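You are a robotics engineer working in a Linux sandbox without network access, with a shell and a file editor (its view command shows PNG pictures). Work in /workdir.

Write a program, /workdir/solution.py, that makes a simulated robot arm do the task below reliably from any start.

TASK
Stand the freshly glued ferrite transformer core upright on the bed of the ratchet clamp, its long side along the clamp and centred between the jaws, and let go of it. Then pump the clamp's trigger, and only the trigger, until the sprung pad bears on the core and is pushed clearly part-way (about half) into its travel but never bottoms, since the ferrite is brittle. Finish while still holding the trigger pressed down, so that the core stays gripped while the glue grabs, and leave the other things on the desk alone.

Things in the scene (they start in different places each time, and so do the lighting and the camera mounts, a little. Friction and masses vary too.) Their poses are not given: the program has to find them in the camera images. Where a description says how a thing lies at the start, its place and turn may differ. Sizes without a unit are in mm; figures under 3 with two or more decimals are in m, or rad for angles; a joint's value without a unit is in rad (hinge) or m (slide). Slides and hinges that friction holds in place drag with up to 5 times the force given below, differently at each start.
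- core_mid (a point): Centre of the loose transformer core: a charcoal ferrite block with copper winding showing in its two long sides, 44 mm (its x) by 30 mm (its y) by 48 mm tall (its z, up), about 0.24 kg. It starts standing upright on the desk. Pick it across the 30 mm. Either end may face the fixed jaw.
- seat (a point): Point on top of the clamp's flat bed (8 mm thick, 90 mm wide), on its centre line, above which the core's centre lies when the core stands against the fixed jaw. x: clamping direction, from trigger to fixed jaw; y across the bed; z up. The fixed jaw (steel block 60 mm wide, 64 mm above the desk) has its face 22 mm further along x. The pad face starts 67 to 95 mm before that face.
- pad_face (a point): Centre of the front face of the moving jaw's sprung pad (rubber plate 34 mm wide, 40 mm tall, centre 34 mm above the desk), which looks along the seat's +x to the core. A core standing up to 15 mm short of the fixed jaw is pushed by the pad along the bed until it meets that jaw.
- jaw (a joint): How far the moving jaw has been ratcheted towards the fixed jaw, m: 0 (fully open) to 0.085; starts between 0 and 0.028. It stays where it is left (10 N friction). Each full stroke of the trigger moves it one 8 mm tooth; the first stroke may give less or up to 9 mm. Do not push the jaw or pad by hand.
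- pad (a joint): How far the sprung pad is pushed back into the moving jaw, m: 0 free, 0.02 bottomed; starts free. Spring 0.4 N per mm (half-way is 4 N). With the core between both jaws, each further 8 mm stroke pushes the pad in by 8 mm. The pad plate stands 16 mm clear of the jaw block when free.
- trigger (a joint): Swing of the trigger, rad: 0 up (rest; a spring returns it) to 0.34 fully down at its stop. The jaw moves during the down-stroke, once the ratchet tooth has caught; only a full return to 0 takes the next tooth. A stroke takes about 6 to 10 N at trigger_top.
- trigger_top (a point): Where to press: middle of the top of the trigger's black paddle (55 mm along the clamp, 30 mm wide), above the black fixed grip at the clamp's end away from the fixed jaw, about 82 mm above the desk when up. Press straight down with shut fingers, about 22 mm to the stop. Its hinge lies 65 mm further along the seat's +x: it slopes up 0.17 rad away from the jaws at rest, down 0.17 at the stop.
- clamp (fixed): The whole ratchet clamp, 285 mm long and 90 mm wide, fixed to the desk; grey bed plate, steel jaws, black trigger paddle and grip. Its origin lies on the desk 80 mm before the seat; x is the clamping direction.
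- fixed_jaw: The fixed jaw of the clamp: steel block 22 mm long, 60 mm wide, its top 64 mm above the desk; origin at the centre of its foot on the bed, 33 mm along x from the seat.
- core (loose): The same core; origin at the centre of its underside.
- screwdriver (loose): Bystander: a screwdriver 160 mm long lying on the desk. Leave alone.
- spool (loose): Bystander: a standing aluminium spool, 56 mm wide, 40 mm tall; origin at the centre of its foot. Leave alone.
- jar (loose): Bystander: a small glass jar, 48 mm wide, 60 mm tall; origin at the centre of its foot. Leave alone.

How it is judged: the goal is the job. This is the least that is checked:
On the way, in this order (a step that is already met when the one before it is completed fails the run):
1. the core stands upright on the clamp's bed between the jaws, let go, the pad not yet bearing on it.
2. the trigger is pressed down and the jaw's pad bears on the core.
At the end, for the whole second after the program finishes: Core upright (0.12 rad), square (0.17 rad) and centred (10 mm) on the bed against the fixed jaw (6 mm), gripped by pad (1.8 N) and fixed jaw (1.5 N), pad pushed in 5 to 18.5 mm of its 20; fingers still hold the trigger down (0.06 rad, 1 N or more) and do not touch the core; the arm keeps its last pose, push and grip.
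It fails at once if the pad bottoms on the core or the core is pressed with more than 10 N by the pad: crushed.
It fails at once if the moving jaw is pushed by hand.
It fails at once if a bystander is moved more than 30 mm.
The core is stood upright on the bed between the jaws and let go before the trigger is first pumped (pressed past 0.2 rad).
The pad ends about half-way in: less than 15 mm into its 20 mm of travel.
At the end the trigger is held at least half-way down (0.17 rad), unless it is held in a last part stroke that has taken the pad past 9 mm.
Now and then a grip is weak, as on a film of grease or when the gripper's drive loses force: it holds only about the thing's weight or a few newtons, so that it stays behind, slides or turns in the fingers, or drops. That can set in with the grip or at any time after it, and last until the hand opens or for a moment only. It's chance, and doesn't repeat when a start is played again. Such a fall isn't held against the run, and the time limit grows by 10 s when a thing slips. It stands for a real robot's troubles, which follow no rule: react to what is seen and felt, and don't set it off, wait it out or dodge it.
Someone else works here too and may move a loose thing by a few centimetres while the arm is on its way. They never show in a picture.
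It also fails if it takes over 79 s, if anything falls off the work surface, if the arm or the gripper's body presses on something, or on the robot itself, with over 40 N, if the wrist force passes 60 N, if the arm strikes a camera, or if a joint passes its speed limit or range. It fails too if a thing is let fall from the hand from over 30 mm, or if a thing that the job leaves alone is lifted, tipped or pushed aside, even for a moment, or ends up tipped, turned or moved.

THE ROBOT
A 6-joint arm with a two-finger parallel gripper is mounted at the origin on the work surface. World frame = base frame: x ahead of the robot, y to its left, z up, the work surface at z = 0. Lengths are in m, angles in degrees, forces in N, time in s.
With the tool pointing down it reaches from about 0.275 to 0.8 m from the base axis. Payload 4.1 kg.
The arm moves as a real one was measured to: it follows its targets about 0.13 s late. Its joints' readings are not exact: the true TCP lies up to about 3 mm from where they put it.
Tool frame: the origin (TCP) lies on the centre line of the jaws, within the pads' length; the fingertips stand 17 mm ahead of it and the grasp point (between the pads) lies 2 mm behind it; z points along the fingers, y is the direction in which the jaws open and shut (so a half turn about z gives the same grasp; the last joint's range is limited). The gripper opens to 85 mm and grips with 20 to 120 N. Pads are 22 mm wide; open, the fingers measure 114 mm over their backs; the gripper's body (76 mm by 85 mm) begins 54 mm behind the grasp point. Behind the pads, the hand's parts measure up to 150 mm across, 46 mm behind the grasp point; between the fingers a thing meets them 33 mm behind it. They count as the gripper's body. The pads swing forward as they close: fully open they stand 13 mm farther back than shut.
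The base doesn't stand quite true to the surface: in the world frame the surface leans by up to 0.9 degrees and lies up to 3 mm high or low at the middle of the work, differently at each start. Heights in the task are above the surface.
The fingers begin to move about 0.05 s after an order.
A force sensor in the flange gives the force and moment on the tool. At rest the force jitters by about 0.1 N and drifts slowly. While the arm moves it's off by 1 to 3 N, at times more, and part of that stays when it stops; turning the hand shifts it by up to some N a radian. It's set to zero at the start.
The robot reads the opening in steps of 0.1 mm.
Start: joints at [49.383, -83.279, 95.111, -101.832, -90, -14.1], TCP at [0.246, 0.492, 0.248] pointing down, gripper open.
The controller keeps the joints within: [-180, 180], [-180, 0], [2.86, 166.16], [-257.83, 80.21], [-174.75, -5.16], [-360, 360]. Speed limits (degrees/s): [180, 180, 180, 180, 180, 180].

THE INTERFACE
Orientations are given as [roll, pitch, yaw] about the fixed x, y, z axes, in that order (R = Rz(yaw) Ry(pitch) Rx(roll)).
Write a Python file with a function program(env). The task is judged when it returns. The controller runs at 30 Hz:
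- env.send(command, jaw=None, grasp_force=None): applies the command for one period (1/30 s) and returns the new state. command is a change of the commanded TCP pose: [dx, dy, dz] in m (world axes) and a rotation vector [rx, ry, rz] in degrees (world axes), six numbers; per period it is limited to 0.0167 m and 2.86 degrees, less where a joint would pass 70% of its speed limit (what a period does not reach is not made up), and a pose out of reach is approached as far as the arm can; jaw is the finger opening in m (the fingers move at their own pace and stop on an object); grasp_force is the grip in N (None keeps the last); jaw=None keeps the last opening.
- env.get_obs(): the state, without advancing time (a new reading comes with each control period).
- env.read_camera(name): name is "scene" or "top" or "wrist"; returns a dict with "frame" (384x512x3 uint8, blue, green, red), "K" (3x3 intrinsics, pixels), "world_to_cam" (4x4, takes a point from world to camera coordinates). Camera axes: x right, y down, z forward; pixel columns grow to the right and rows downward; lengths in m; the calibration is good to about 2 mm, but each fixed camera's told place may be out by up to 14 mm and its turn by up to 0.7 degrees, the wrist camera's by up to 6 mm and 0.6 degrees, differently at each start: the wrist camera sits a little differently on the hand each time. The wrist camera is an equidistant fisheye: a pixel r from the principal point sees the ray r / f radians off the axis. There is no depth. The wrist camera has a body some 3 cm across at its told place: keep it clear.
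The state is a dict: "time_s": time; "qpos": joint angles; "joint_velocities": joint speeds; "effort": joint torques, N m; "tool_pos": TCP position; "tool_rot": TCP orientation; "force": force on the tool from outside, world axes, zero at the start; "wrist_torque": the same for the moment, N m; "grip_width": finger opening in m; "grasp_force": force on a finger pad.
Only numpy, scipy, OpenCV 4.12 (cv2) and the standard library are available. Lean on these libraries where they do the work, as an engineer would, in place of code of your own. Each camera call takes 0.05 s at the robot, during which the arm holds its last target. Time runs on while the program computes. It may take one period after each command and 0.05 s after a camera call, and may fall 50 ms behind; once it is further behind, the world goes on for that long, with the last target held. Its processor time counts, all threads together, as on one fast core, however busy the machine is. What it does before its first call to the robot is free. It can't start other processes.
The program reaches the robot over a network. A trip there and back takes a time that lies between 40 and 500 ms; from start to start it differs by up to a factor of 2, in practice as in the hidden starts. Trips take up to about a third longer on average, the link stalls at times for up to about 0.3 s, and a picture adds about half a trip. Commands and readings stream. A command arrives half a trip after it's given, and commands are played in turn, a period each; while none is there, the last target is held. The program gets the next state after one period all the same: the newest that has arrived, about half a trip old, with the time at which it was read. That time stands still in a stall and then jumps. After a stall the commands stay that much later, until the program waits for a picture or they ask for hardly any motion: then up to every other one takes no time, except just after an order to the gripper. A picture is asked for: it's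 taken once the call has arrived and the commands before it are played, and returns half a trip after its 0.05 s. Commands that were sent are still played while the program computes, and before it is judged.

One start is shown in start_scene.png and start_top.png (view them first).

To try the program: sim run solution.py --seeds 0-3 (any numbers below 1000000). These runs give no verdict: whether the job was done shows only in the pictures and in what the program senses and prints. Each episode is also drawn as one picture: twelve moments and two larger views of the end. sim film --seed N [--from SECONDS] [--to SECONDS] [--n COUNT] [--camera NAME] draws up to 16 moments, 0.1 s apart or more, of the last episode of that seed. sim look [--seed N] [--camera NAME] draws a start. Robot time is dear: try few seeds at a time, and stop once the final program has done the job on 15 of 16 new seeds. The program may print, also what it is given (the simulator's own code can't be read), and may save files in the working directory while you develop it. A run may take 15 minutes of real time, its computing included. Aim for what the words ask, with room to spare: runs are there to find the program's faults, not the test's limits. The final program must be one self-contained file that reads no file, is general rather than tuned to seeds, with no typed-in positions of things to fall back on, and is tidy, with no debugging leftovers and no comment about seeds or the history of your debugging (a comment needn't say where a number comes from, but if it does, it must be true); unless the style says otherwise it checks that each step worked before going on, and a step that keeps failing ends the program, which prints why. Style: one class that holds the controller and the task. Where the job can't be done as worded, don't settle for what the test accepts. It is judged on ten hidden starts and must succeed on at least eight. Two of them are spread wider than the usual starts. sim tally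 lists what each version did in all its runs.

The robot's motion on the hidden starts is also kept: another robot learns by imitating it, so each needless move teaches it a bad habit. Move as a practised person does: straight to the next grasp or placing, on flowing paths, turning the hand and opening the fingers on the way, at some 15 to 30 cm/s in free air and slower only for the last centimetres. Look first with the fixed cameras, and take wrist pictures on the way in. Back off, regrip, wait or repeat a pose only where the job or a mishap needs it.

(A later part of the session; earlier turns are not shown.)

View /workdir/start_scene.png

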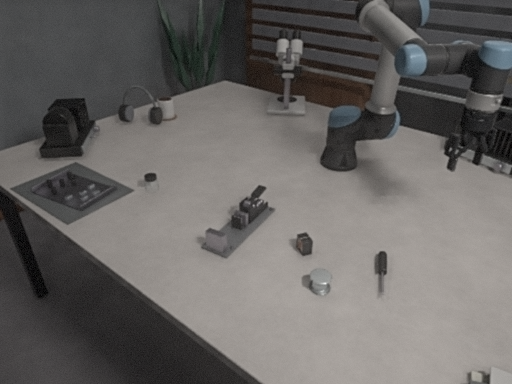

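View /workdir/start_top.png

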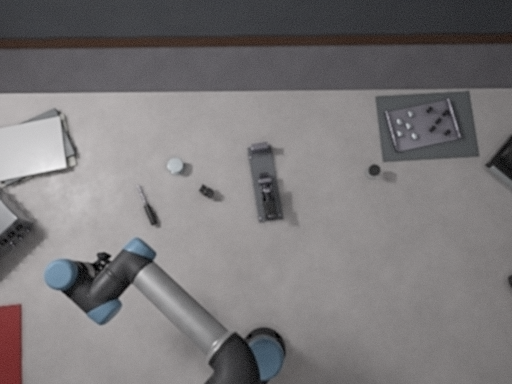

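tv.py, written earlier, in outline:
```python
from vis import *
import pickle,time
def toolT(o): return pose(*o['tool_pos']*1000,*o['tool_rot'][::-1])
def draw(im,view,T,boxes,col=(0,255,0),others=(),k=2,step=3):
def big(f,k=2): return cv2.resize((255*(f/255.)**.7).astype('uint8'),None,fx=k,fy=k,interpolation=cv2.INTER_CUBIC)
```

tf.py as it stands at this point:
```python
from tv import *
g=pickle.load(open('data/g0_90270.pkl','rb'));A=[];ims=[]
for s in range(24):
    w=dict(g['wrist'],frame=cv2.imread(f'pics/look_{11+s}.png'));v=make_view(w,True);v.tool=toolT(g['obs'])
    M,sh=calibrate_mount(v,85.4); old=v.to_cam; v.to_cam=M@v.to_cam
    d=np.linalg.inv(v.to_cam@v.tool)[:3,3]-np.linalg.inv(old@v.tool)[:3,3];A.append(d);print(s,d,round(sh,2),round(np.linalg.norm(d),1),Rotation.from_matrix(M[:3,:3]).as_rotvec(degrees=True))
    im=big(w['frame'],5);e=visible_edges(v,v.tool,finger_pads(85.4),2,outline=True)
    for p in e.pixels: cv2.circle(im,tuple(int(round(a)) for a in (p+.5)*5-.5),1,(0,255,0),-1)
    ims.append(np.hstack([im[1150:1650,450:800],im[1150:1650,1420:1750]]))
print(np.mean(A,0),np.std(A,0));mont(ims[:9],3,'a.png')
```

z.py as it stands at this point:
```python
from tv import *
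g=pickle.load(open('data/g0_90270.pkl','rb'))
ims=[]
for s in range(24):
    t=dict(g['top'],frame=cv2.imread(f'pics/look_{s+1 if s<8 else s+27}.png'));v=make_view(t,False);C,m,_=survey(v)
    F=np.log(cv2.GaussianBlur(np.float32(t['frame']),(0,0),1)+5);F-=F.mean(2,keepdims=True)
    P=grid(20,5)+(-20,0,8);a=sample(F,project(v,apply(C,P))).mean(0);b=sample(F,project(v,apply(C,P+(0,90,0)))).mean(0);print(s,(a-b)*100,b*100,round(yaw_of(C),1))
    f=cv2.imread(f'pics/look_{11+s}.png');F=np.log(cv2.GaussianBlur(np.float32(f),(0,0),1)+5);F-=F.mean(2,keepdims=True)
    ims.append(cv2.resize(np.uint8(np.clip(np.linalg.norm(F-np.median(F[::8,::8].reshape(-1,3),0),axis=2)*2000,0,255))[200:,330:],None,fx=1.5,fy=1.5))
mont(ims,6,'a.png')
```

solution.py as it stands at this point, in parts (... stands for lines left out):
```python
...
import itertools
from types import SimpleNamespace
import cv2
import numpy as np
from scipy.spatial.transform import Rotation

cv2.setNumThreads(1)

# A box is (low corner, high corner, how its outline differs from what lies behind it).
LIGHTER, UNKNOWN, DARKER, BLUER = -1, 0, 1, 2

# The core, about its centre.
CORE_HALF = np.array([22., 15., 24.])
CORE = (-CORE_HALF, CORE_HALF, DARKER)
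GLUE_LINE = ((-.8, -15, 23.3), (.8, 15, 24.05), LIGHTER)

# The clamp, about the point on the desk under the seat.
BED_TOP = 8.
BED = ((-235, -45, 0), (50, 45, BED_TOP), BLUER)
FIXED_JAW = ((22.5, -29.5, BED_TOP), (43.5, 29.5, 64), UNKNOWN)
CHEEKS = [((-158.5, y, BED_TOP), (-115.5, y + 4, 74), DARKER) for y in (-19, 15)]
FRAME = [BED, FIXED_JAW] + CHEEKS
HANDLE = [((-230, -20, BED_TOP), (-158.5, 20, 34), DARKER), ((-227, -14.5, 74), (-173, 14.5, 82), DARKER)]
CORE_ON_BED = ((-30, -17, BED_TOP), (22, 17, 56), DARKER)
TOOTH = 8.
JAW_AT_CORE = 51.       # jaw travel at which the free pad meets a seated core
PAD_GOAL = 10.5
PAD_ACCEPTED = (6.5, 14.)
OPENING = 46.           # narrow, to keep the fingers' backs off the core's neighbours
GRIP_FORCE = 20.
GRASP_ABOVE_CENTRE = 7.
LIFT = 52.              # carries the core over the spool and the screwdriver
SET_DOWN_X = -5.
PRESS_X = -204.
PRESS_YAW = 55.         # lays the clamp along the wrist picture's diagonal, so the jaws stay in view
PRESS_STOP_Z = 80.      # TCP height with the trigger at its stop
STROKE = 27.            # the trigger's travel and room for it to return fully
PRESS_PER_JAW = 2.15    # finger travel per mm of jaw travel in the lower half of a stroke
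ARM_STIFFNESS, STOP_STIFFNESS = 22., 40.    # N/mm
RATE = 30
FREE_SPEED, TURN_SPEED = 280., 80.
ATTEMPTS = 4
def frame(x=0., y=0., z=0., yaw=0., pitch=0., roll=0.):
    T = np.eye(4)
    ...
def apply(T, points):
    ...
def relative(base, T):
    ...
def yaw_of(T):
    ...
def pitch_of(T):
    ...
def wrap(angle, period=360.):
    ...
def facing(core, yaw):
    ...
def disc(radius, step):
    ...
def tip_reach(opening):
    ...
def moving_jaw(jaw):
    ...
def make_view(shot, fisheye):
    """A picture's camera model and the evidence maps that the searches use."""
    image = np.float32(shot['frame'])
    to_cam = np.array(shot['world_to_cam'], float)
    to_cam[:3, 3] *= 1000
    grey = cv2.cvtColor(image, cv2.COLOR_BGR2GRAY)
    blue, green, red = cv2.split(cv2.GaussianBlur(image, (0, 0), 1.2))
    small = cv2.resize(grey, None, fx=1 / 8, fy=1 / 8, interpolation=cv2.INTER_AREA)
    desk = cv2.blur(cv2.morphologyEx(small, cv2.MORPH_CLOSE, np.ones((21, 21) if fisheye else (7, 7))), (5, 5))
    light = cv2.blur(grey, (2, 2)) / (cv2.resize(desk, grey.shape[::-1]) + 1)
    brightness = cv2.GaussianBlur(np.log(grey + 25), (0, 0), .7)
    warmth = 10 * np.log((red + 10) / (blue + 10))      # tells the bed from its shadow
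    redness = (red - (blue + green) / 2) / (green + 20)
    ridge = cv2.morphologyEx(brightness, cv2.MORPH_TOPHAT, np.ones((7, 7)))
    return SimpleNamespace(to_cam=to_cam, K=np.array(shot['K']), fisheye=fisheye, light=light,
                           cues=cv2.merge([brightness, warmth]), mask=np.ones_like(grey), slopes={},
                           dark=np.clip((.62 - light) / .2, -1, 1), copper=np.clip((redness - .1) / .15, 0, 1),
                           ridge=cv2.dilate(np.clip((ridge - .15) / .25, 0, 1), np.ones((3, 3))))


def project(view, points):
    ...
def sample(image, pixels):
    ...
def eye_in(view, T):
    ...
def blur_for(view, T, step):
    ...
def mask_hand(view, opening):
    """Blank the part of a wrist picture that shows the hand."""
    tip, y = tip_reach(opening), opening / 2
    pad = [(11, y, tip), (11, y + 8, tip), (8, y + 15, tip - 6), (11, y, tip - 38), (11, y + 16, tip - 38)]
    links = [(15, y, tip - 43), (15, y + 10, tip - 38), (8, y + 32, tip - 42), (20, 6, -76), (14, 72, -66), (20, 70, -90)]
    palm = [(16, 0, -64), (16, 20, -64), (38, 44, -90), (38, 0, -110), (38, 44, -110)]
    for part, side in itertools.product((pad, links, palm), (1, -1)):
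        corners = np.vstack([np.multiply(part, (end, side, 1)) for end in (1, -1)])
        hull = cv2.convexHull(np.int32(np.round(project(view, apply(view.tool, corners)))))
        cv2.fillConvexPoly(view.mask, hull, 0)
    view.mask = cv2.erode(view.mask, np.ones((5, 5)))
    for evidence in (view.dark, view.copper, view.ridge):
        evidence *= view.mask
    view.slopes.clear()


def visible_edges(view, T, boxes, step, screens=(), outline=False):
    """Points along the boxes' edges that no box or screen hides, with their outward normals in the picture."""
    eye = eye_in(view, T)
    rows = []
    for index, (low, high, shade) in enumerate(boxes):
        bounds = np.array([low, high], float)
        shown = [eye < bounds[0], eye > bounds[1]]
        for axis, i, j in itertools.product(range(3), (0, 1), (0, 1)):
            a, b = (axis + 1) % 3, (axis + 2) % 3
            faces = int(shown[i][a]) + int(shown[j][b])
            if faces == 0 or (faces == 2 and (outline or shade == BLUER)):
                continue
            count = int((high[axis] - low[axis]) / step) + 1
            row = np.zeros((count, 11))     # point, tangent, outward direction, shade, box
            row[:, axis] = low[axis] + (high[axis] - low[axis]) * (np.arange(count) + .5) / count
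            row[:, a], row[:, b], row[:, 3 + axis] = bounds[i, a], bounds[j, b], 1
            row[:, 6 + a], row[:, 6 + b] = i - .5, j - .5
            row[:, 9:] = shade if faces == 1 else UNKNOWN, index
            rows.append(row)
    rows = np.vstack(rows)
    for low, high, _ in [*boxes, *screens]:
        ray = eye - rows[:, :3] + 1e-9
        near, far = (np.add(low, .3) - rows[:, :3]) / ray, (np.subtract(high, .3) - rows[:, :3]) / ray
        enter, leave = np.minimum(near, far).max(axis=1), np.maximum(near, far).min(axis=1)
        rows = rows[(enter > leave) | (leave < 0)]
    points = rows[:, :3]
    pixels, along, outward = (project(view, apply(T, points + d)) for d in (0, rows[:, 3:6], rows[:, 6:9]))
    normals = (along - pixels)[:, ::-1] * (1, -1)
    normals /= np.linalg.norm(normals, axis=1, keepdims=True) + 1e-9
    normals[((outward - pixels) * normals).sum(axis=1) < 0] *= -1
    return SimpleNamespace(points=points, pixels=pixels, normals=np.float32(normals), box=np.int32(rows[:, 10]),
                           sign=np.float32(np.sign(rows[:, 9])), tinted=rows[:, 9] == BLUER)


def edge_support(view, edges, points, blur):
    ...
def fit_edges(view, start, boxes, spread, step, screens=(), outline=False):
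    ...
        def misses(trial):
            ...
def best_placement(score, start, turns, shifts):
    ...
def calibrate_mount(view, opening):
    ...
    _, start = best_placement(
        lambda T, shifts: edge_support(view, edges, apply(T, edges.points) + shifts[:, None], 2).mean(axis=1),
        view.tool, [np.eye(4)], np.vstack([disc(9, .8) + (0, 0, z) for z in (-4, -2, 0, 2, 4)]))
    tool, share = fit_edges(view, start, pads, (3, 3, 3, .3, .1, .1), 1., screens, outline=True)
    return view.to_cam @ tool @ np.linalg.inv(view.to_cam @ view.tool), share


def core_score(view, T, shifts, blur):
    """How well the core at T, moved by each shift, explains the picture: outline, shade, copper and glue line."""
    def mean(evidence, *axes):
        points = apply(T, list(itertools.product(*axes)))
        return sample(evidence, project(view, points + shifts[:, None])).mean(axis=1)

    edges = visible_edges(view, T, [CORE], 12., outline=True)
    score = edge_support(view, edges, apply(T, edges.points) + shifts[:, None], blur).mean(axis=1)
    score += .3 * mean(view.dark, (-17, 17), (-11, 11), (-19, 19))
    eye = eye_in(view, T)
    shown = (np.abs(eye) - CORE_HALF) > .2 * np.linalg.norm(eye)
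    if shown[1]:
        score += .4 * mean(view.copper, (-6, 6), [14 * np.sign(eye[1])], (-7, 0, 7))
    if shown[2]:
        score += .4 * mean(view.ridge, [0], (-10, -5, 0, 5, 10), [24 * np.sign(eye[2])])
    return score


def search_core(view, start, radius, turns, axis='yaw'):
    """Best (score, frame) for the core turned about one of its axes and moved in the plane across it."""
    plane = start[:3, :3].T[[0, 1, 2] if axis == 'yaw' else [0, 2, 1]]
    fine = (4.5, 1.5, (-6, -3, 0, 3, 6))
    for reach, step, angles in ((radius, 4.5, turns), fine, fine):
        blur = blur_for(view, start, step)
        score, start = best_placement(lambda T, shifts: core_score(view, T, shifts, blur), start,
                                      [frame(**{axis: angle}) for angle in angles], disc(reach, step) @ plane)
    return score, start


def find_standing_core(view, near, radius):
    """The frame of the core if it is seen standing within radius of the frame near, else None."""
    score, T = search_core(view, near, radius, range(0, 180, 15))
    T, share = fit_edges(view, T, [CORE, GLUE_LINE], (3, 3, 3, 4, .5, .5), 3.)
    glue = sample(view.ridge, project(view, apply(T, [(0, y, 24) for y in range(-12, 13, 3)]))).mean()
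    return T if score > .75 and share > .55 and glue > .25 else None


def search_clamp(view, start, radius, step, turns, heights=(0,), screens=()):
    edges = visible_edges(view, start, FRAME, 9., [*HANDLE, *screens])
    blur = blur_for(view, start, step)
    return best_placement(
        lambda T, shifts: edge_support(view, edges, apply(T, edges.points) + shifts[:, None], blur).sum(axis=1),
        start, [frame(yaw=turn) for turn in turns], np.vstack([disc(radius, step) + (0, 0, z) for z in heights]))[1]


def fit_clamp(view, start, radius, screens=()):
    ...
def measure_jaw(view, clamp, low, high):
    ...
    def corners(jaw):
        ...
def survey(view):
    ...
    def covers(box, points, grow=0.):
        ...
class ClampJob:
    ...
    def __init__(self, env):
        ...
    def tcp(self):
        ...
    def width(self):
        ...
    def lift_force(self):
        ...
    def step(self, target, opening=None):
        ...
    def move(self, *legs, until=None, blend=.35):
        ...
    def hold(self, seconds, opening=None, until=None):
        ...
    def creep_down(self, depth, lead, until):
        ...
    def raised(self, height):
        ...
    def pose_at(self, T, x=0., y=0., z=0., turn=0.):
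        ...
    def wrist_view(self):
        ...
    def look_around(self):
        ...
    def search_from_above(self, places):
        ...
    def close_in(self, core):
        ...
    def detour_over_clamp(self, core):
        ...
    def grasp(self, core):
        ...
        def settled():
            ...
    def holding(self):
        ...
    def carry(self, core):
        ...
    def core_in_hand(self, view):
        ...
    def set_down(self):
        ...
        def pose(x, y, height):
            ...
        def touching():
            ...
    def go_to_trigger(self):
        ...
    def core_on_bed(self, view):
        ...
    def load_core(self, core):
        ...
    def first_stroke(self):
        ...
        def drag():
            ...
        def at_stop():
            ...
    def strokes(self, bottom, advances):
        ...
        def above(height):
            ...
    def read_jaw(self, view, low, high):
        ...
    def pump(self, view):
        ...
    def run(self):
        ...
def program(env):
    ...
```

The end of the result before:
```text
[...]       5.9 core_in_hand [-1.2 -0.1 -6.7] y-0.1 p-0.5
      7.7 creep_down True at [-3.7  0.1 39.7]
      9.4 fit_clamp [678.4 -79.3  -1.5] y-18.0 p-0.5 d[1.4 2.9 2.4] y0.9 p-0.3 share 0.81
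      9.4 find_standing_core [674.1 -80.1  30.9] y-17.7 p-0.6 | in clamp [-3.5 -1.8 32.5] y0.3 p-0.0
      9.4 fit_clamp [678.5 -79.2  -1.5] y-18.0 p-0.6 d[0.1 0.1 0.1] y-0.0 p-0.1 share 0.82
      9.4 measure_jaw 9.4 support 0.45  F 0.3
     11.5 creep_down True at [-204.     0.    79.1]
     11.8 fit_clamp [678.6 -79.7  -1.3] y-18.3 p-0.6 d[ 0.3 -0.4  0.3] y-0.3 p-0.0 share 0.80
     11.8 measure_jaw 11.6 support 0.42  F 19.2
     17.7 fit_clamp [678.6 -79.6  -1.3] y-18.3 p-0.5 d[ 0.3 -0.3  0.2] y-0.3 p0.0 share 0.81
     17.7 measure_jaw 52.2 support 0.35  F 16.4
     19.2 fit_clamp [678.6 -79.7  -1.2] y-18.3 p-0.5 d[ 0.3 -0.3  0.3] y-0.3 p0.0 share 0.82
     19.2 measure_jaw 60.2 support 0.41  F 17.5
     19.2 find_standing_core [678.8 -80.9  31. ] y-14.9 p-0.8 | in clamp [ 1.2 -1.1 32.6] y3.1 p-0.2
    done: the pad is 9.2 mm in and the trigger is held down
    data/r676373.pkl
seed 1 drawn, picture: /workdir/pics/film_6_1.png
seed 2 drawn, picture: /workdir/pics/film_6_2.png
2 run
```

```bash
cd /workdir; cat > tv.py <<'E'
from solution import *
import pickle,time,glob,sys
np.set_printoptions(precision=2,suppress=True,linewidth=200)
def draw(im,view,T,boxes,col=(0,255,0),others=(),k=2,step=4):
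    e=visible_edges(view,T,boxes,step,others)
    for p in e.pixels: cv2.circle(im,tuple(int(round(a)) for a in (p+.5)*k-.5),1,col,-1)
def big(f,k=2): return cv2.resize((255*(f/255.)**.8).astype('uint8'),None,fx=k,fy=k,interpolation=cv2.INTER_CUBIC)
def mont(ims,n,fn):
    ims=list(ims)
    while len(ims)%n: ims.append(ims[0]*0)
    cv2.imwrite(fn,np.vstack([np.hstack(ims[i:i+n]) for i in range(0,len(ims),n)]))
def load(n): return pickle.load(open(n if '/' in n else f'data/r{n}.pkl','rb'))
def view(R,i):
    s=R['shots'][i];v=make_view(s,True);v.tool=relative(v.to_cam,R['H']);v.to_cam=R['mount']@v.to_cam;mask_hand(v,s['obs']['grip_width']*1000);return v
def overlay(R,i,k=2):
    v=view(R,i);im=big(R['shots'][i]['frame'],k);C=None
    for n,j,r in R['calls']:
        if j!=i or r is None: continue
        if n=='find_standing_core': draw(im,v,r,[CORE],(0,0,255),k=k)
        if n=='fit_clamp': C=r[0];draw(im,v,C,FRAME,others=HANDLE,k=k,step=7)
        if n=='measure_jaw': draw(im,v,C,moving_jaw(r[0]),(0,255,255),k=k)
        if n=='core_in_hand': draw(im,v,v.tool@frame(roll=180)@r,[CORE],(0,0,255),k=k)
    return im
if __name__=='__main__':
    ims=[]
    for a in sys.argv[1:]:
        n,ids=a.split(':');R=load(n);ims+=[overlay(R,int(i)) for i in ids.split(',')]
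    mont(ims,2,'a.png')
E
python3 tv.py 844212:3,4,6,7 676373:-2,-1
```

View /workdir/a.png

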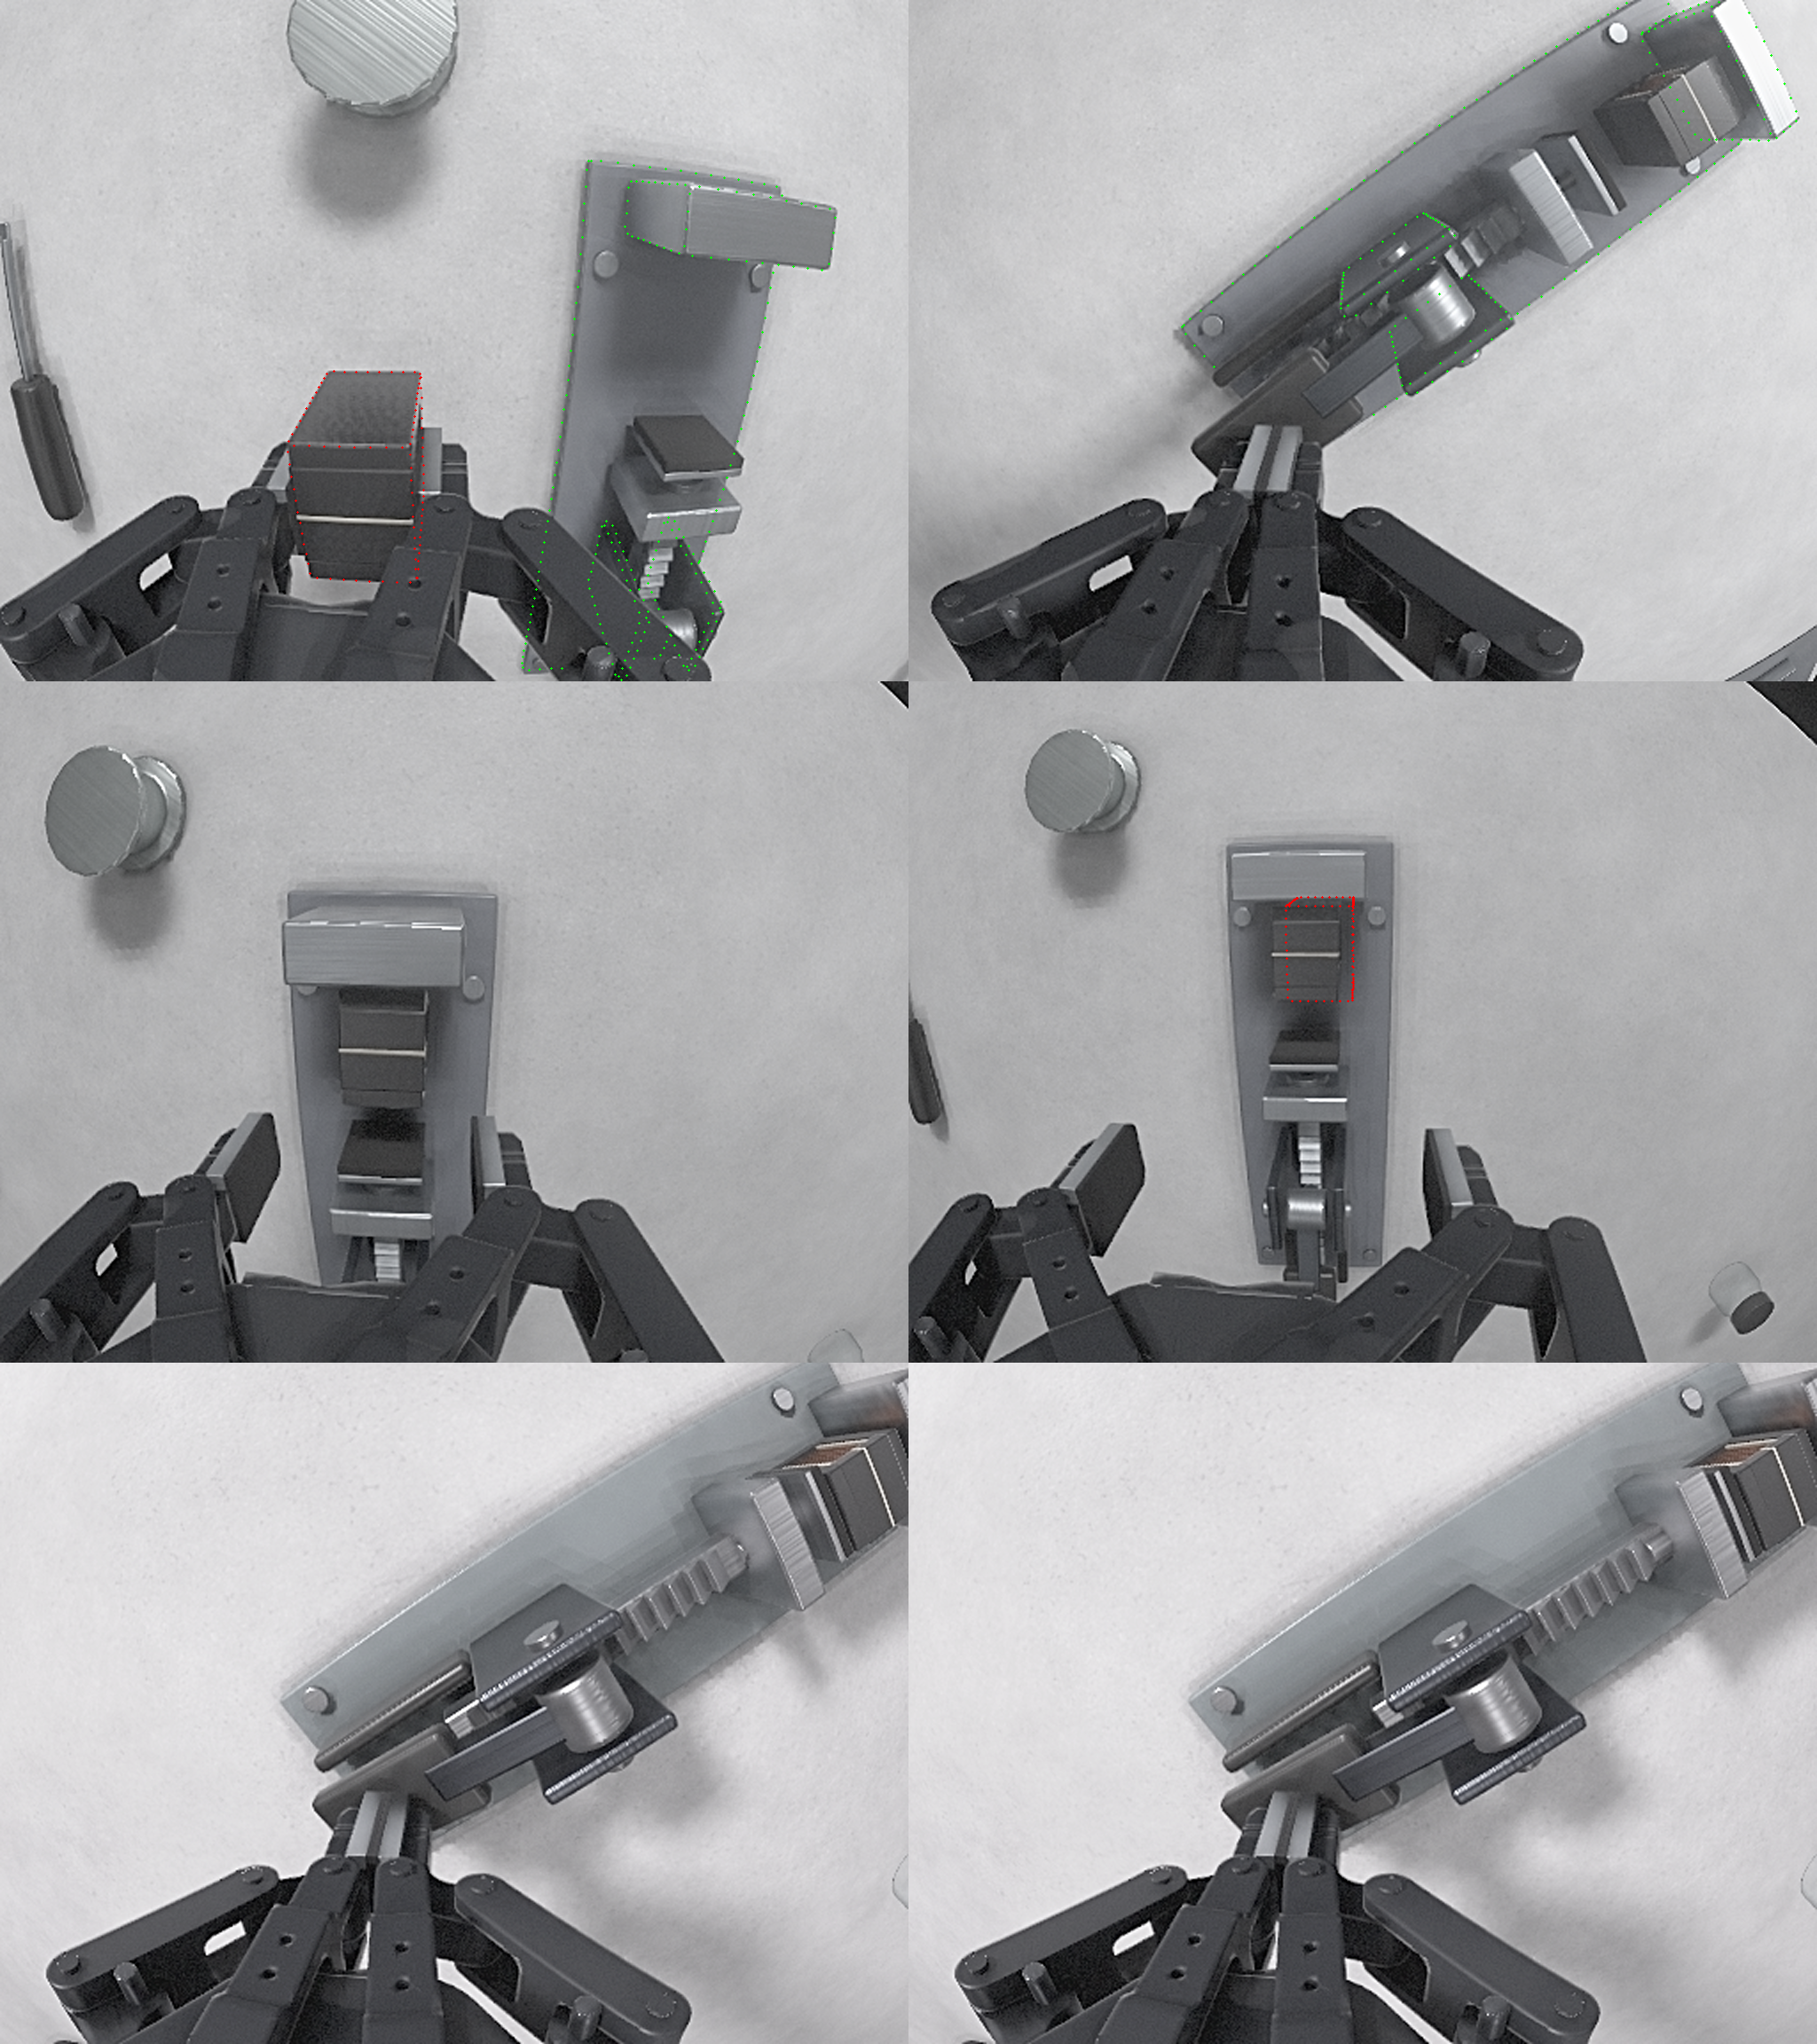

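```bash
cd /workdir; cat > z.py <<'E'
from tv import *
rows=[]
for n,i in (('844212',4),('844212',5),('844212',6),('676373',4),('676373',7),('676373',2)):
    R=load(n);v=view(R,i);s=R['shots'][i];c=project(v,apply(s['clamp'],(-10,0,40))) if i>2 else (230,200)
    x=int(np.clip(c[0]-70,0,372));y=int(np.clip(c[1]-60,0,264));cr=lambda a:cv2.resize(a[y:y+120,x:x+140],None,fx=2.5,fy=2.5,interpolation=cv2.INTER_CUBIC)
    w=v.cues[...,1]-np.median(v.cues[...,1]);g=lambda a:cv2.cvtColor(np.uint8(np.clip(a,0,255)),cv2.COLOR_GRAY2BGR)
    rows.append(np.vstack([cr(s['frame']),cr(g(160+w*120)),cr(g(v.ridge*255))]))
cv2.imwrite('a.png',np.hstack(rows))
E
python3 z.py
```

View /workdir/a.png

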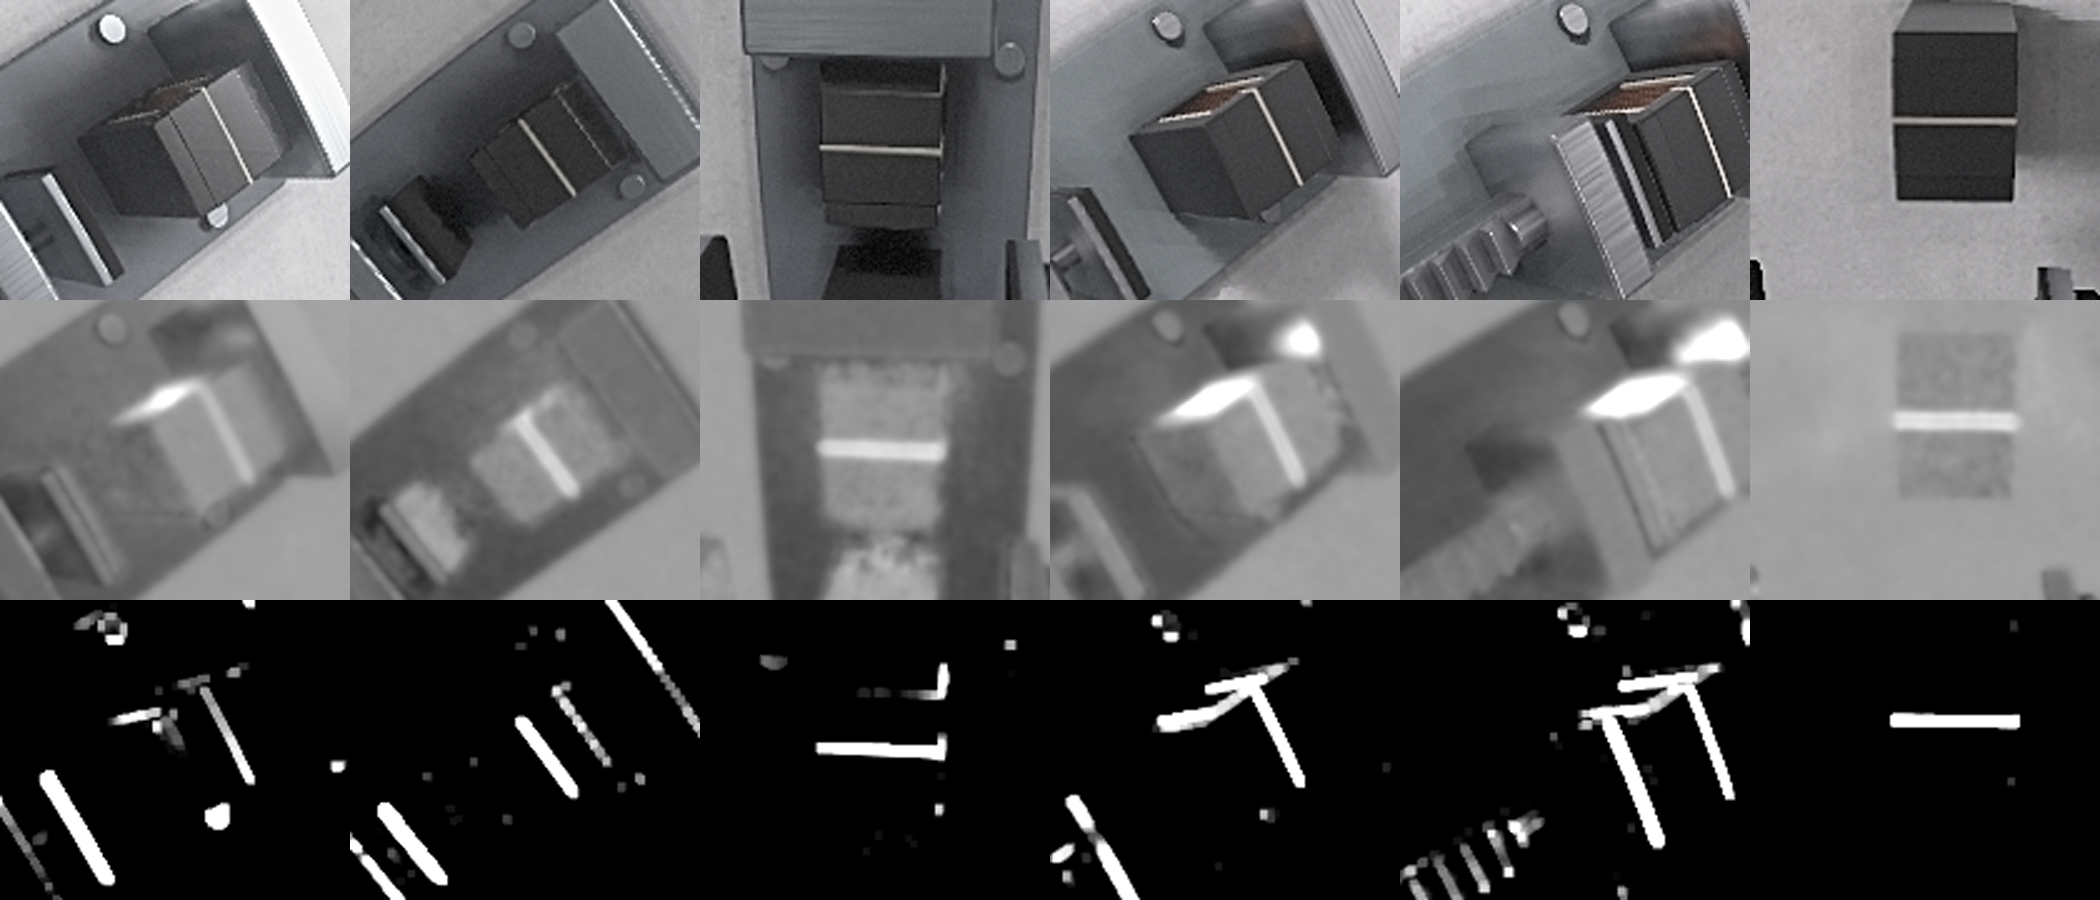

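```bash
cd /workdir; python3 - <<'E'
s=open('solution.py').read()
def rep(a,b):
    global s
    assert s.count(a)==1,(s.count(a),a); s=s.replace(a,b)
rep("LIGHTER, UNKNOWN, DARKER, BLUER = -1, 0, 1, 2","WARMER, LIGHTER, UNKNOWN, DARKER, BLUER = -2, -1, 0, 1, 2")
rep("GLUE_LINE = (","CORE_TOP = ((-22, -15, 23.9), (22, 15, 24), WARMER)     # what stands out on a shadowed bed\nGLUE_LINE = (")
rep("(faces == 2 and (outline or shade == BLUER))","(faces == 2 and (outline or shade in (WARMER, BLUER)))")
rep("tinted=rows[:, 9] == BLUER","tinted=np.abs(rows[:, 9]) == BLUER")
rep("""    return SimpleNamespace(to_cam""","""    cream = np.clip((warmth - np.median(warmth[::8, ::8][small > .8 * desk]) + .15) / .25, 0, 1)
    return SimpleNamespace(to_cam""")
rep("ridge=cv2.dilate(np.clip((ridge - .15) / .25, 0, 1), np.ones((3, 3))))","glue=np.clip((ridge - .1) / .15, 0, 1) * cream)")
rep("view.copper, view.ridge)","view.copper, view.glue)")
a=s.index("def core_score");b=s.index("def search_core")
s=s[:a]+'''def core_score(view, T, shifts, blur):
    """How well the core at T, moved by each shift, explains the picture: outline, shade, copper and glue line."""
    def mean(evidence, *axes):
        points = apply(T, list(itertools.product(*axes)))
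        return sample(evidence, project(view, points + shifts[:, None])).mean(axis=1)

    def outline(box):
        edges = visible_edges(view, T, [box], 14., outline=True)
        return edge_support(view, edges, apply(T, edges.points) + shifts[:, None], blur).mean(axis=1)

    score = np.maximum(outline(CORE), outline(CORE_TOP)) + .2 * mean(view.dark, (-17, 17), (-11, 11), (-19, 19))
    eye = eye_in(view, T)
    shown = (np.abs(eye) - CORE_HALF) > .2 * np.linalg.norm(eye)
    if shown[1]:
        score += .3 * mean(view.copper, (-6, 6), [14 * np.sign(eye[1])], (-7, 0, 7))
    if shown[2]:
        glue = cv2.dilate(view.glue, np.ones((2 * blur + 1,) * 2, np.uint8))
        score += .7 * mean(glue, [0], (-13.5, -9, -3, 3, 9, 13.5), [24]) - .5 * mean(view.copper, (-8, 8), (-6, 6), [24])
    return score


'''+s[b:]
a=s.index("    T, share = fit_edges(view, T, [CORE, GLUE_LINE], (3, 3, 3, 4");b=s.index("def search_clamp")
s=s[:a]+'''    T, share = max((fit_edges(view, T, [box, GLUE_LINE], (3, 3, 3, 4, .5, .5), 3.) for box in (CORE, CORE_TOP)),
                   key=lambda fit: fit[1])
    line = project(view, apply(T, [(x, y, 24) for y in range(-12, 13, 3) for x in (-1, 0, 1)]))
    glue = sample(view.glue, line).reshape(-1, 3).max(axis=1).mean()
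    view.info=(score,share,glue,T)
    return T if score > .75 and share > .55 and glue > .25 else None


'''+s[b:]
open('solution.py','w').write(s)
E
cat > tc.py <<'E'
from tv import *
g=pickle.load(open('data/g0_90270.pkl','rb'));o=g['obs'];tool=frame(*o['tool_pos']*1000,*o['tool_rot'][::-1])
if 's' in sys.argv[1]:
  for s in range(24):
    w=dict(g['wrist'],frame=cv2.imread(f'pics/look_{11+s}.png')); t=dict(g['top'],frame=cv2.imread(f'pics/look_{s+1 if s<8 else s+27}.png'))
    v=make_view(w,True);v.tool=tool;M,sh=calibrate_mount(v,85.4);v.to_cam=M@v.to_cam;mask_hand(v,85.4)
    C,m,th=survey(make_view(t,False));out=[]
    for x in th: find_standing_core(v,x.frame,70);out.append('%.2f/%d: %s'%(x.score,x.length,np.array(v.info[:3])))
    print(s,*out)
if 'r' in sys.argv[1]:
  ims=[]
  for n in sys.argv[2:]:
    R=load(n);C=[r for a,j,r in R['calls'] if a=='fit_clamp'][-1][0]
    for i in range(3,len(R['shots'])):
        v=view(R,i);t=time.process_time();r=find_standing_core(v,C@frame(-5,0,32),60);t=time.process_time()-t;a=v.info;d=relative(C,a[3]);im=big(R['shots'][i]['frame']);draw(im,v,a[3],[CORE]);ims.append(im[:600,300:])
        find_standing_core(v,C@frame(-130,0,32),80)
        print(n,i,R['shots'][i]['tag'],np.array(a[:3]),d[:3,3],round(wrap(yaw_of(d),180),1),'neg',np.array(v.info[:3]),round(t,2))
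  mont(ims,4,'a.png')
E
export OMP_NUM_THREADS=1; python3 tc.py sr 844212 676373
```

```text
0 1.11/61: [1.16 0.96 0.11] 0.59/77: [0.41 0.45 0.03] 0.44/37: [0.17 0.   0.  ]
1 0.68/54: [1.67 0.89 0.97] 0.49/39: [0. 0. 0.] 0.49/90: [0.26 0.36 0.  ]
2 1.26/69: [1.85 0.95 0.91] 0.63/81: [0.62 0.36 0.67] 0.49/39: [0.34 0.75 0.  ] 0.31/44: [0. 0. 0.]
3 0.74/64: [0.91 0.98 0.37] 0.62/80: [0.26 0.42 0.  ] 0.45/38: [0.14 0.94 0.  ]
4 0.78/66: [1.42 0.94 0.75] 0.69/76: [1.42 0.95 0.77] 0.44/37: [0.34 0.35 0.13]
5 1.30/75: [1.59 0.92 0.81] 0.48/82: [0.26 0.29 0.  ] 0.43/37: [0. 0. 0.] 0.43/40: [0. 0. 0.]
6 0.60/48: [1.72 0.91 0.98] 0.53/76: [0.67 0.29 0.84] 0.42/36: [0. 0. 0.]
7 0.85/72: [1.77 0.91 0.99] 0.63/80: [0.28 0.43 0.  ] 0.44/38: [0.04 0.87 0.  ]
8 1.13/51: [1.38 0.97 0.25] 0.44/37: [0. 0. 0.]
9 0.94/65: [1.33 0.85 0.13] 0.45/38: [0. 0. 0.] 0.39/35: [0.55 0.55 0.  ]
10 0.87/40: [1.56 0.93 0.44] 0.47/81: [0.25 0.41 0.  ] 0.44/37: [0.13 0.7  0.  ]
11 1.21/71: [1.43 0.93 0.89] 0.50/77: [0.31 0.33 0.  ] 0.45/37: [0.02 0.   0.  ]
12 0.69/67: [1.9  0.91 0.94] 0.50/100: [0.4  0.29 0.19] 0.46/38: [0.02 0.   0.  ] 0.36/30: [0.76 0.47 0.13] 0.11/132: [0.09 0.31 0.  ]
13 0.65/65: [1.77 0.9  0.97] 0.47/88: [1.78 0.93 0.97] 0.38/37: [0.21 0.47 0.  ]
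14 1.05/63: [1.51 0.9  0.66] 0.54/83: [0.36 0.2  0.61] 0.47/40: [0. 0. 0.] 0.39/39: [0.72 0.46 0.22]
15 0.54/45: [1.65 0.93 0.97] 0.42/82: [0.46 0.28 0.51] 0.37/37: [0.01 0.   0.  ]
16 1.02/65: [1.45 0.89 0.75] 0.50/66: [0.24 0.22 0.  ] 0.44/38: [0.17 0.71 0.  ] 0.39/41: [0.1  0.84 0.  ]
17 0.54/43: [1.65 0.96 0.89] 0.52/74: [0.6  0.26 0.58] 0.38/36: [0.02 0.   0.  ]
18 0.70/63: [1.33 0.83 0.04] 0.60/88: [0.29 0.45 0.  ] 0.45/38: [0.07 1.   0.  ] 0.40/37: [0. 0. 0.]
19 0.65/54: [1.14 0.94 0.4 ] 0.46/38: [0.02 0.   0.  ] 0.27/90: [0.36 0.55 0.  ]
20 0.79/73: [1.34 0.94 0.15] 0.57/77: [0.33 0.51 0.  ] 0.35/43: [0.14 0.86 0.  ] 0.32/33: [0.14 0.56 0.  ]
21 0.49/53: [1.73 0.98 0.54] 0.46/38: [0.01 0.   0.  ] 0.45/81: [0.21 0.32 0.  ]
22 0.69/45: [1.02 0.97 0.09] 0.48/38: [0.12 0.76 0.  ] 0.43/115: [-0.1  0.   0. ] 0.29/41: [0.38 0.61 0.  ]
23 0.91/70: [1.43 0.94 0.22] 0.58/81: [0.99 0.92 0.22] 0.49/40: [0.01 0.   0.  ]
844212 3 set_down [0.34 0.22 0.  ] [-1.89 16.34 31.9 ] -14.1 neg [0.38 0.37 0.  ] 0.15
844212 4 go_to_trigger [1.01 0.55 0.75] [-1.62  1.18 31.9 ] -5.7 neg [0.46 0.33 0.11] 0.14
844212 5 search_from_above [1.16 0.76 1.  ] [-2.14 -3.25 34.54] 0.1 neg [0.51 0.7  0.  ] 0.17
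844212 6 close_in [1.05 0.77 1.  ] [-2.53 -3.57 33.63] -0.3 neg [0.44 0.62 0.  ] 0.19
844212 7 search_from_above [1.18 0.82 1.  ] [-2.27 -2.91 32.16] -1.3 neg [0.51 0.72 0.  ] 0.16
844212 8 close_in [1.08 0.63 1.  ] [-2.29 -4.7  32.85] -5.0 neg [0.43 0.57 0.  ] 0.15
844212 9 close_in [1.13 0.73 1.  ] [-2.34 -2.37 31.18] -0.9 neg [0.46 0.49 0.  ] 0.14
844212 10 search_from_above [1.15 0.78 1.  ] [-1.63 -2.86 33.98] -1.8 neg [0.71 0.55 0.46] 0.2
844212 11 close_in [1.19 0.7  1.  ] [-0.65 -3.74 30.02] -0.2 neg [0.48 0.38 0.08] 0.14
844212 12 search_from_above [1.07 0.5  0.99] [-1.6   0.09 32.35] -2.0 neg [0.48 0.53 0.  ] 0.15
676373 3 set_down [0.34 0.34 0.  ] [32.06 30.43 33.3 ] -0.0 neg [0.33 0.3  0.06] 0.16
676373 4 go_to_trigger [1.14 0.8  0.99] [-5.3   0.82 34.95] 3.8 neg [0.51 0.4  0.1 ] 0.13
676373 5 pump [1.25 0.77 0.99] [-3.73 -1.11 32.38] 1.1 neg [0.43 0.54 0.06] 0.14
676373 6 pump [1.09 0.72 1.  ] [ 0.05 -0.42 32.86] 2.6 neg [0.42 0.58 0.04] 0.14
676373 7 pump [1.05 0.67 0.99] [ 0.61 -0.36 32.69] 2.6 neg [0.41 0.43 0.11] 0.15
```

```bash
cd /workdir; cat > tk.py <<'E'
from tv import *
for n in sys.argv[1:]:
    R=load(n);S=R['shots'];tags=[s['tag'] for s in S]
    if 'go_to_trigger' not in tags: continue
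    i=tags.index('go_to_trigger');a=i-1
    Ca,sa=fit_clamp(view(R,a),S[a]['clamp'],45);v=view(R,i);Cb,sb=fit_clamp(v,Ca,9,[CORE_ON_BED]);d=relative(Cb,Ca)
    held=[r for m,j,r in R['calls'] if m=='core_in_hand' and j==a][0]
    L=[(t,o) for t,o,f in R['log'] if S[a]['obs']['time_s']<o['time_s']<S[i]['obs']['time_s'] and o['grip_width']<.031];k=np.argmax([o['force'][2] for t,o in L]);p=L[k][1]['tool_pos']*1000
    tz=[apply(np.linalg.inv(C),p)[2]+held[2,3]-32 for C in (Ca,Cb)]
    st=np.nan
    if 'pump' in tags: o=S[tags.index('pump')]['obs'];st=apply(np.linalg.inv(Cb),o['tool_pos']*1000)[2]+(o['force'][2]-9)/40
    c=find_standing_core(v,Cb@frame(-5,0,32),22);c=relative(Cb,c) if c is not None else np.eye(4)*np.nan
    print(n,'standoff in trig',d[:3,3],'yaw %.1f'%yaw_of(d),'share %.2f %.2f'%(sa,sb),'touch',np.array(tz),'F %.0f'%L[k][1]['force'][2],'stop %.1f'%st,'core',c[:3,3],'%.1f'%wrap(yaw_of(c),180),'held',held[:3,3])
E
export OMP_NUM_THREADS=1; python3 tk.py 844212 676373;  python3 - <<'E'
s=open('solution.py').read()
def rep(a,b):
    global s
    assert s.count(a)==1,(s.count(a),a); s=s.replace(a,b)
rep("""    light = cv2.blur(grey, (2, 2)) / (cv2.resize(desk, grey.shape[::-1]) + 1)
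""","""    desk = cv2.resize(desk, grey.shape[::-1]) + 1
    light = cv2.blur(grey, (2, 2)) / desk
""")
rep("""    warmth = 10 * np.log((red + 10) / (blue + 10))      # tells the bed from its shadow
""","""    balance = np.median((red / (blue + 1))[::8, ::8][light[::8, ::8] > .8])
    warmth = 15 * (red - balance * (blue + 1)) / desk       # zero on the desk and in its shadows
""")
rep("""    cream = np.clip((warmth - np.median(warmth[::8, ::8][small > .8 * desk]) + .15) / .25, 0, 1)
""","""    cream = np.clip((warmth + .1) / .2, 0, 1)
""")
a=s.index("    line = project(view, apply(T, [(x, y, 24)");b=s.index("def search_clamp")
s=s[:a]+'''    if score < .85 or share < .45:
        return None
    if np.linalg.norm(eye_in(view, T)) > 330:   # too far off for the glue line to show
        return T
    xs, ys = np.arange(-4, 4.1, .5), np.arange(-12, 12.1, 2)
    glue = sample(view.glue, project(view, apply(T, np.dstack(np.broadcast_arrays(xs, ys[:, None], 24.)))))
    shown = glue.max(axis=1) > .4
    if shown.mean() < .6:
        return None
    slant, offset = np.polyfit(ys[shown], glue[shown] @ xs / glue[shown].sum(axis=1), 1)
    return T @ frame(offset, yaw=-np.degrees(slant))


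'''+s[b:]
open('solution.py','w').write(s)
s=open('tc.py').read()
s=s.replace("find_standing_core(v,x.frame,70);out.append('%.2f/%d: %s'%(x.score,x.length,np.array(v.info[:3])))","out.append('%.2f/%d: %s %.2f |'%(x.score,x.length,find_standing_core(v,x.frame,70) is not None,search_core(v,x.frame,70,range(0,180,15))[0]))")
s=s[:s.index("        v=view(R,i);t=time")]+'''        v=view(R,i);r=find_standing_core(v,C@frame(-5,0,32),60);d=relative(C,r) if r is not None else np.eye(4)*np.nan
        print(n,i,R['shots'][i]['tag'],'%.2f'%search_core(v,C@frame(-5,0,32),60,range(0,180,15))[0],d[:3,3],round(wrap(yaw_of(d),180),1),'neg',find_standing_core(v,C@frame(-130,0,32),80) is not None)
'''
open('tc.py','w').write(s)
E
python3 tk.py 844212 676373; python3 tc.py sr 844212 676373
```

```text
844212 standoff in trig [ 0.57 -3.27 -1.84] yaw -0.5 share 0.76 0.80 touch [ 1.7  -0.13] F 10 stop nan core [nan nan nan] nan held [-0.66  0.43 -6.39]
676373 standoff in trig [-1.43 -2.91 -2.32] yaw -0.9 share 0.84 0.81 touch [ 0.87 -1.44] F 12 stop 79.3 core [-3.17 -2.41 31.52] -0.9 held [-1.22 -0.11 -6.7 ]
844212 standoff in trig [ 0.99 -3.41 -2.2 ] yaw -0.1 share 0.74 0.83 touch [ 1.58 -0.62] F 10 stop nan core [-0.92 -2.86 31.4 ] -0.4 held [-0.66  0.43 -6.39]
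676373 standoff in trig [-1.15 -2.82 -2.55] yaw -0.6 share 0.87 0.85 touch [ 0.92 -1.61] F 12 stop 78.8 core [-3.16 -2.4  31.35] -0.7 held [-1.22 -0.11 -6.7 ]
0 0.99/61: True 1.11 | 0.59/77: False 0.39 | 0.44/37: False 0.17 |
1 0.68/54: True 1.67 | 0.49/90: False 0.26 | 0.47/39: False 0.00 |
2 1.25/69: True 1.85 | 0.60/81: False 0.50 | 0.49/39: False 0.34 | 0.31/44: False 0.00 |
3 0.69/64: False 0.82 | 0.62/80: False 0.26 | 0.45/38: False 0.14 |
4 0.73/66: True 1.28 | 0.58/76: True 1.28 | 0.44/37: False 0.23 |
5 1.27/75: True 1.41 | 0.48/82: False 0.26 | 0.43/37: False 0.00 | 0.43/40: False 0.00 |
6 0.60/48: True 1.67 | 0.53/76: False 0.67 | 0.42/36: False 0.00 |
7 0.78/72: True 1.70 | 0.63/80: False 0.28 | 0.44/38: False 0.04 |
8 1.00/51: True 1.23 | 0.44/37: False 0.00 |
9 0.80/65: True 1.25 | 0.45/38: False 0.00 | 0.39/35: False 0.55 |
10 0.81/40: True 1.38 | 0.47/81: False 0.25 | 0.44/37: False 0.13 |
11 1.15/71: True 1.23 | 0.50/77: False 0.31 | 0.45/37: False 0.02 |
12 0.69/67: True 1.90 | 0.50/100: False 0.31 | 0.46/38: False 0.02 | 0.36/30: False 0.76 | 0.11/132: False 0.09 |
13 0.64/65: True 1.79 | 0.47/88: True 1.78 | 0.38/37: False 0.21 |
14 1.00/63: True 1.49 | 0.54/83: False 0.27 | 0.47/40: False 0.00 | 0.39/39: False 0.71 |
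15 0.54/45: True 1.52 | 0.42/82: False 0.28 | 0.37/37: False 0.01 |
16 0.89/65: True 1.31 | 0.50/66: False 0.24 | 0.44/38: False 0.17 | 0.39/41: False 0.10 |
17 0.54/43: True 1.42 | 0.52/74: False 0.35 | 0.38/36: False 0.02 |
18 0.70/63: True 1.28 | 0.60/88: False 0.29 | 0.45/38: False 0.06 | 0.40/37: False 0.00 |
19 0.62/54: True 0.96 | 0.46/38: False 0.02 | 0.27/90: False 0.36 |
20 0.73/73: True 1.25 | 0.57/77: False 0.33 | 0.35/43: False 0.14 | 0.32/33: False 0.10 |
21 0.49/53: True 1.59 | 0.46/38: False 0.01 | 0.45/81: False 0.21 |
22 0.69/45: True 0.90 | 0.48/38: False 0.09 | 0.42/115: False -0.09 | 0.29/41: False 0.38 |
23 0.81/70: True 1.32 | 0.58/81: False 0.59 | 0.49/40: False 0.01 |
844212 3 set_down 0.34 [nan nan nan] nan neg False
844212 4 go_to_trigger 0.99 [-0.88 -2.95 31.86] -0.4 neg False
844212 5 search_from_above 1.10 [-2.23 -3.21 34.57] -0.8 neg False
844212 6 close_in 1.02 [-2.16 -3.68 34.46] -0.7 neg False
844212 7 search_from_above 1.08 [-2.31 -3.01 33.05] -0.9 neg False
844212 8 close_in 0.97 [-2.38 -4.76 33.77] -1.1 neg False
844212 9 close_in 1.03 [-2.19 -2.69 32.35] -0.6 neg False
844212 10 search_from_above 1.03 [-2.09 -2.73 32.93] -0.4 neg False
844212 11 close_in 1.19 [-1.15 -3.93 32.32] -0.7 neg False
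844212 12 search_from_above 1.01 [-1.41 -3.86 31.47] -0.3 neg False
676373 3 set_down 0.34 [nan nan nan] nan neg False
676373 4 go_to_trigger 1.14 [-6.08  0.77 34.95] -0.5 neg False
676373 5 pump 1.25 [-3.87 -1.12 32.38] -0.2 neg False
676373 6 pump 1.09 [-0.11 -0.43 32.86] 1.0 neg False
676373 7 pump 1.05 [ 0.3  -0.37 32.69] 0.0 neg False
```

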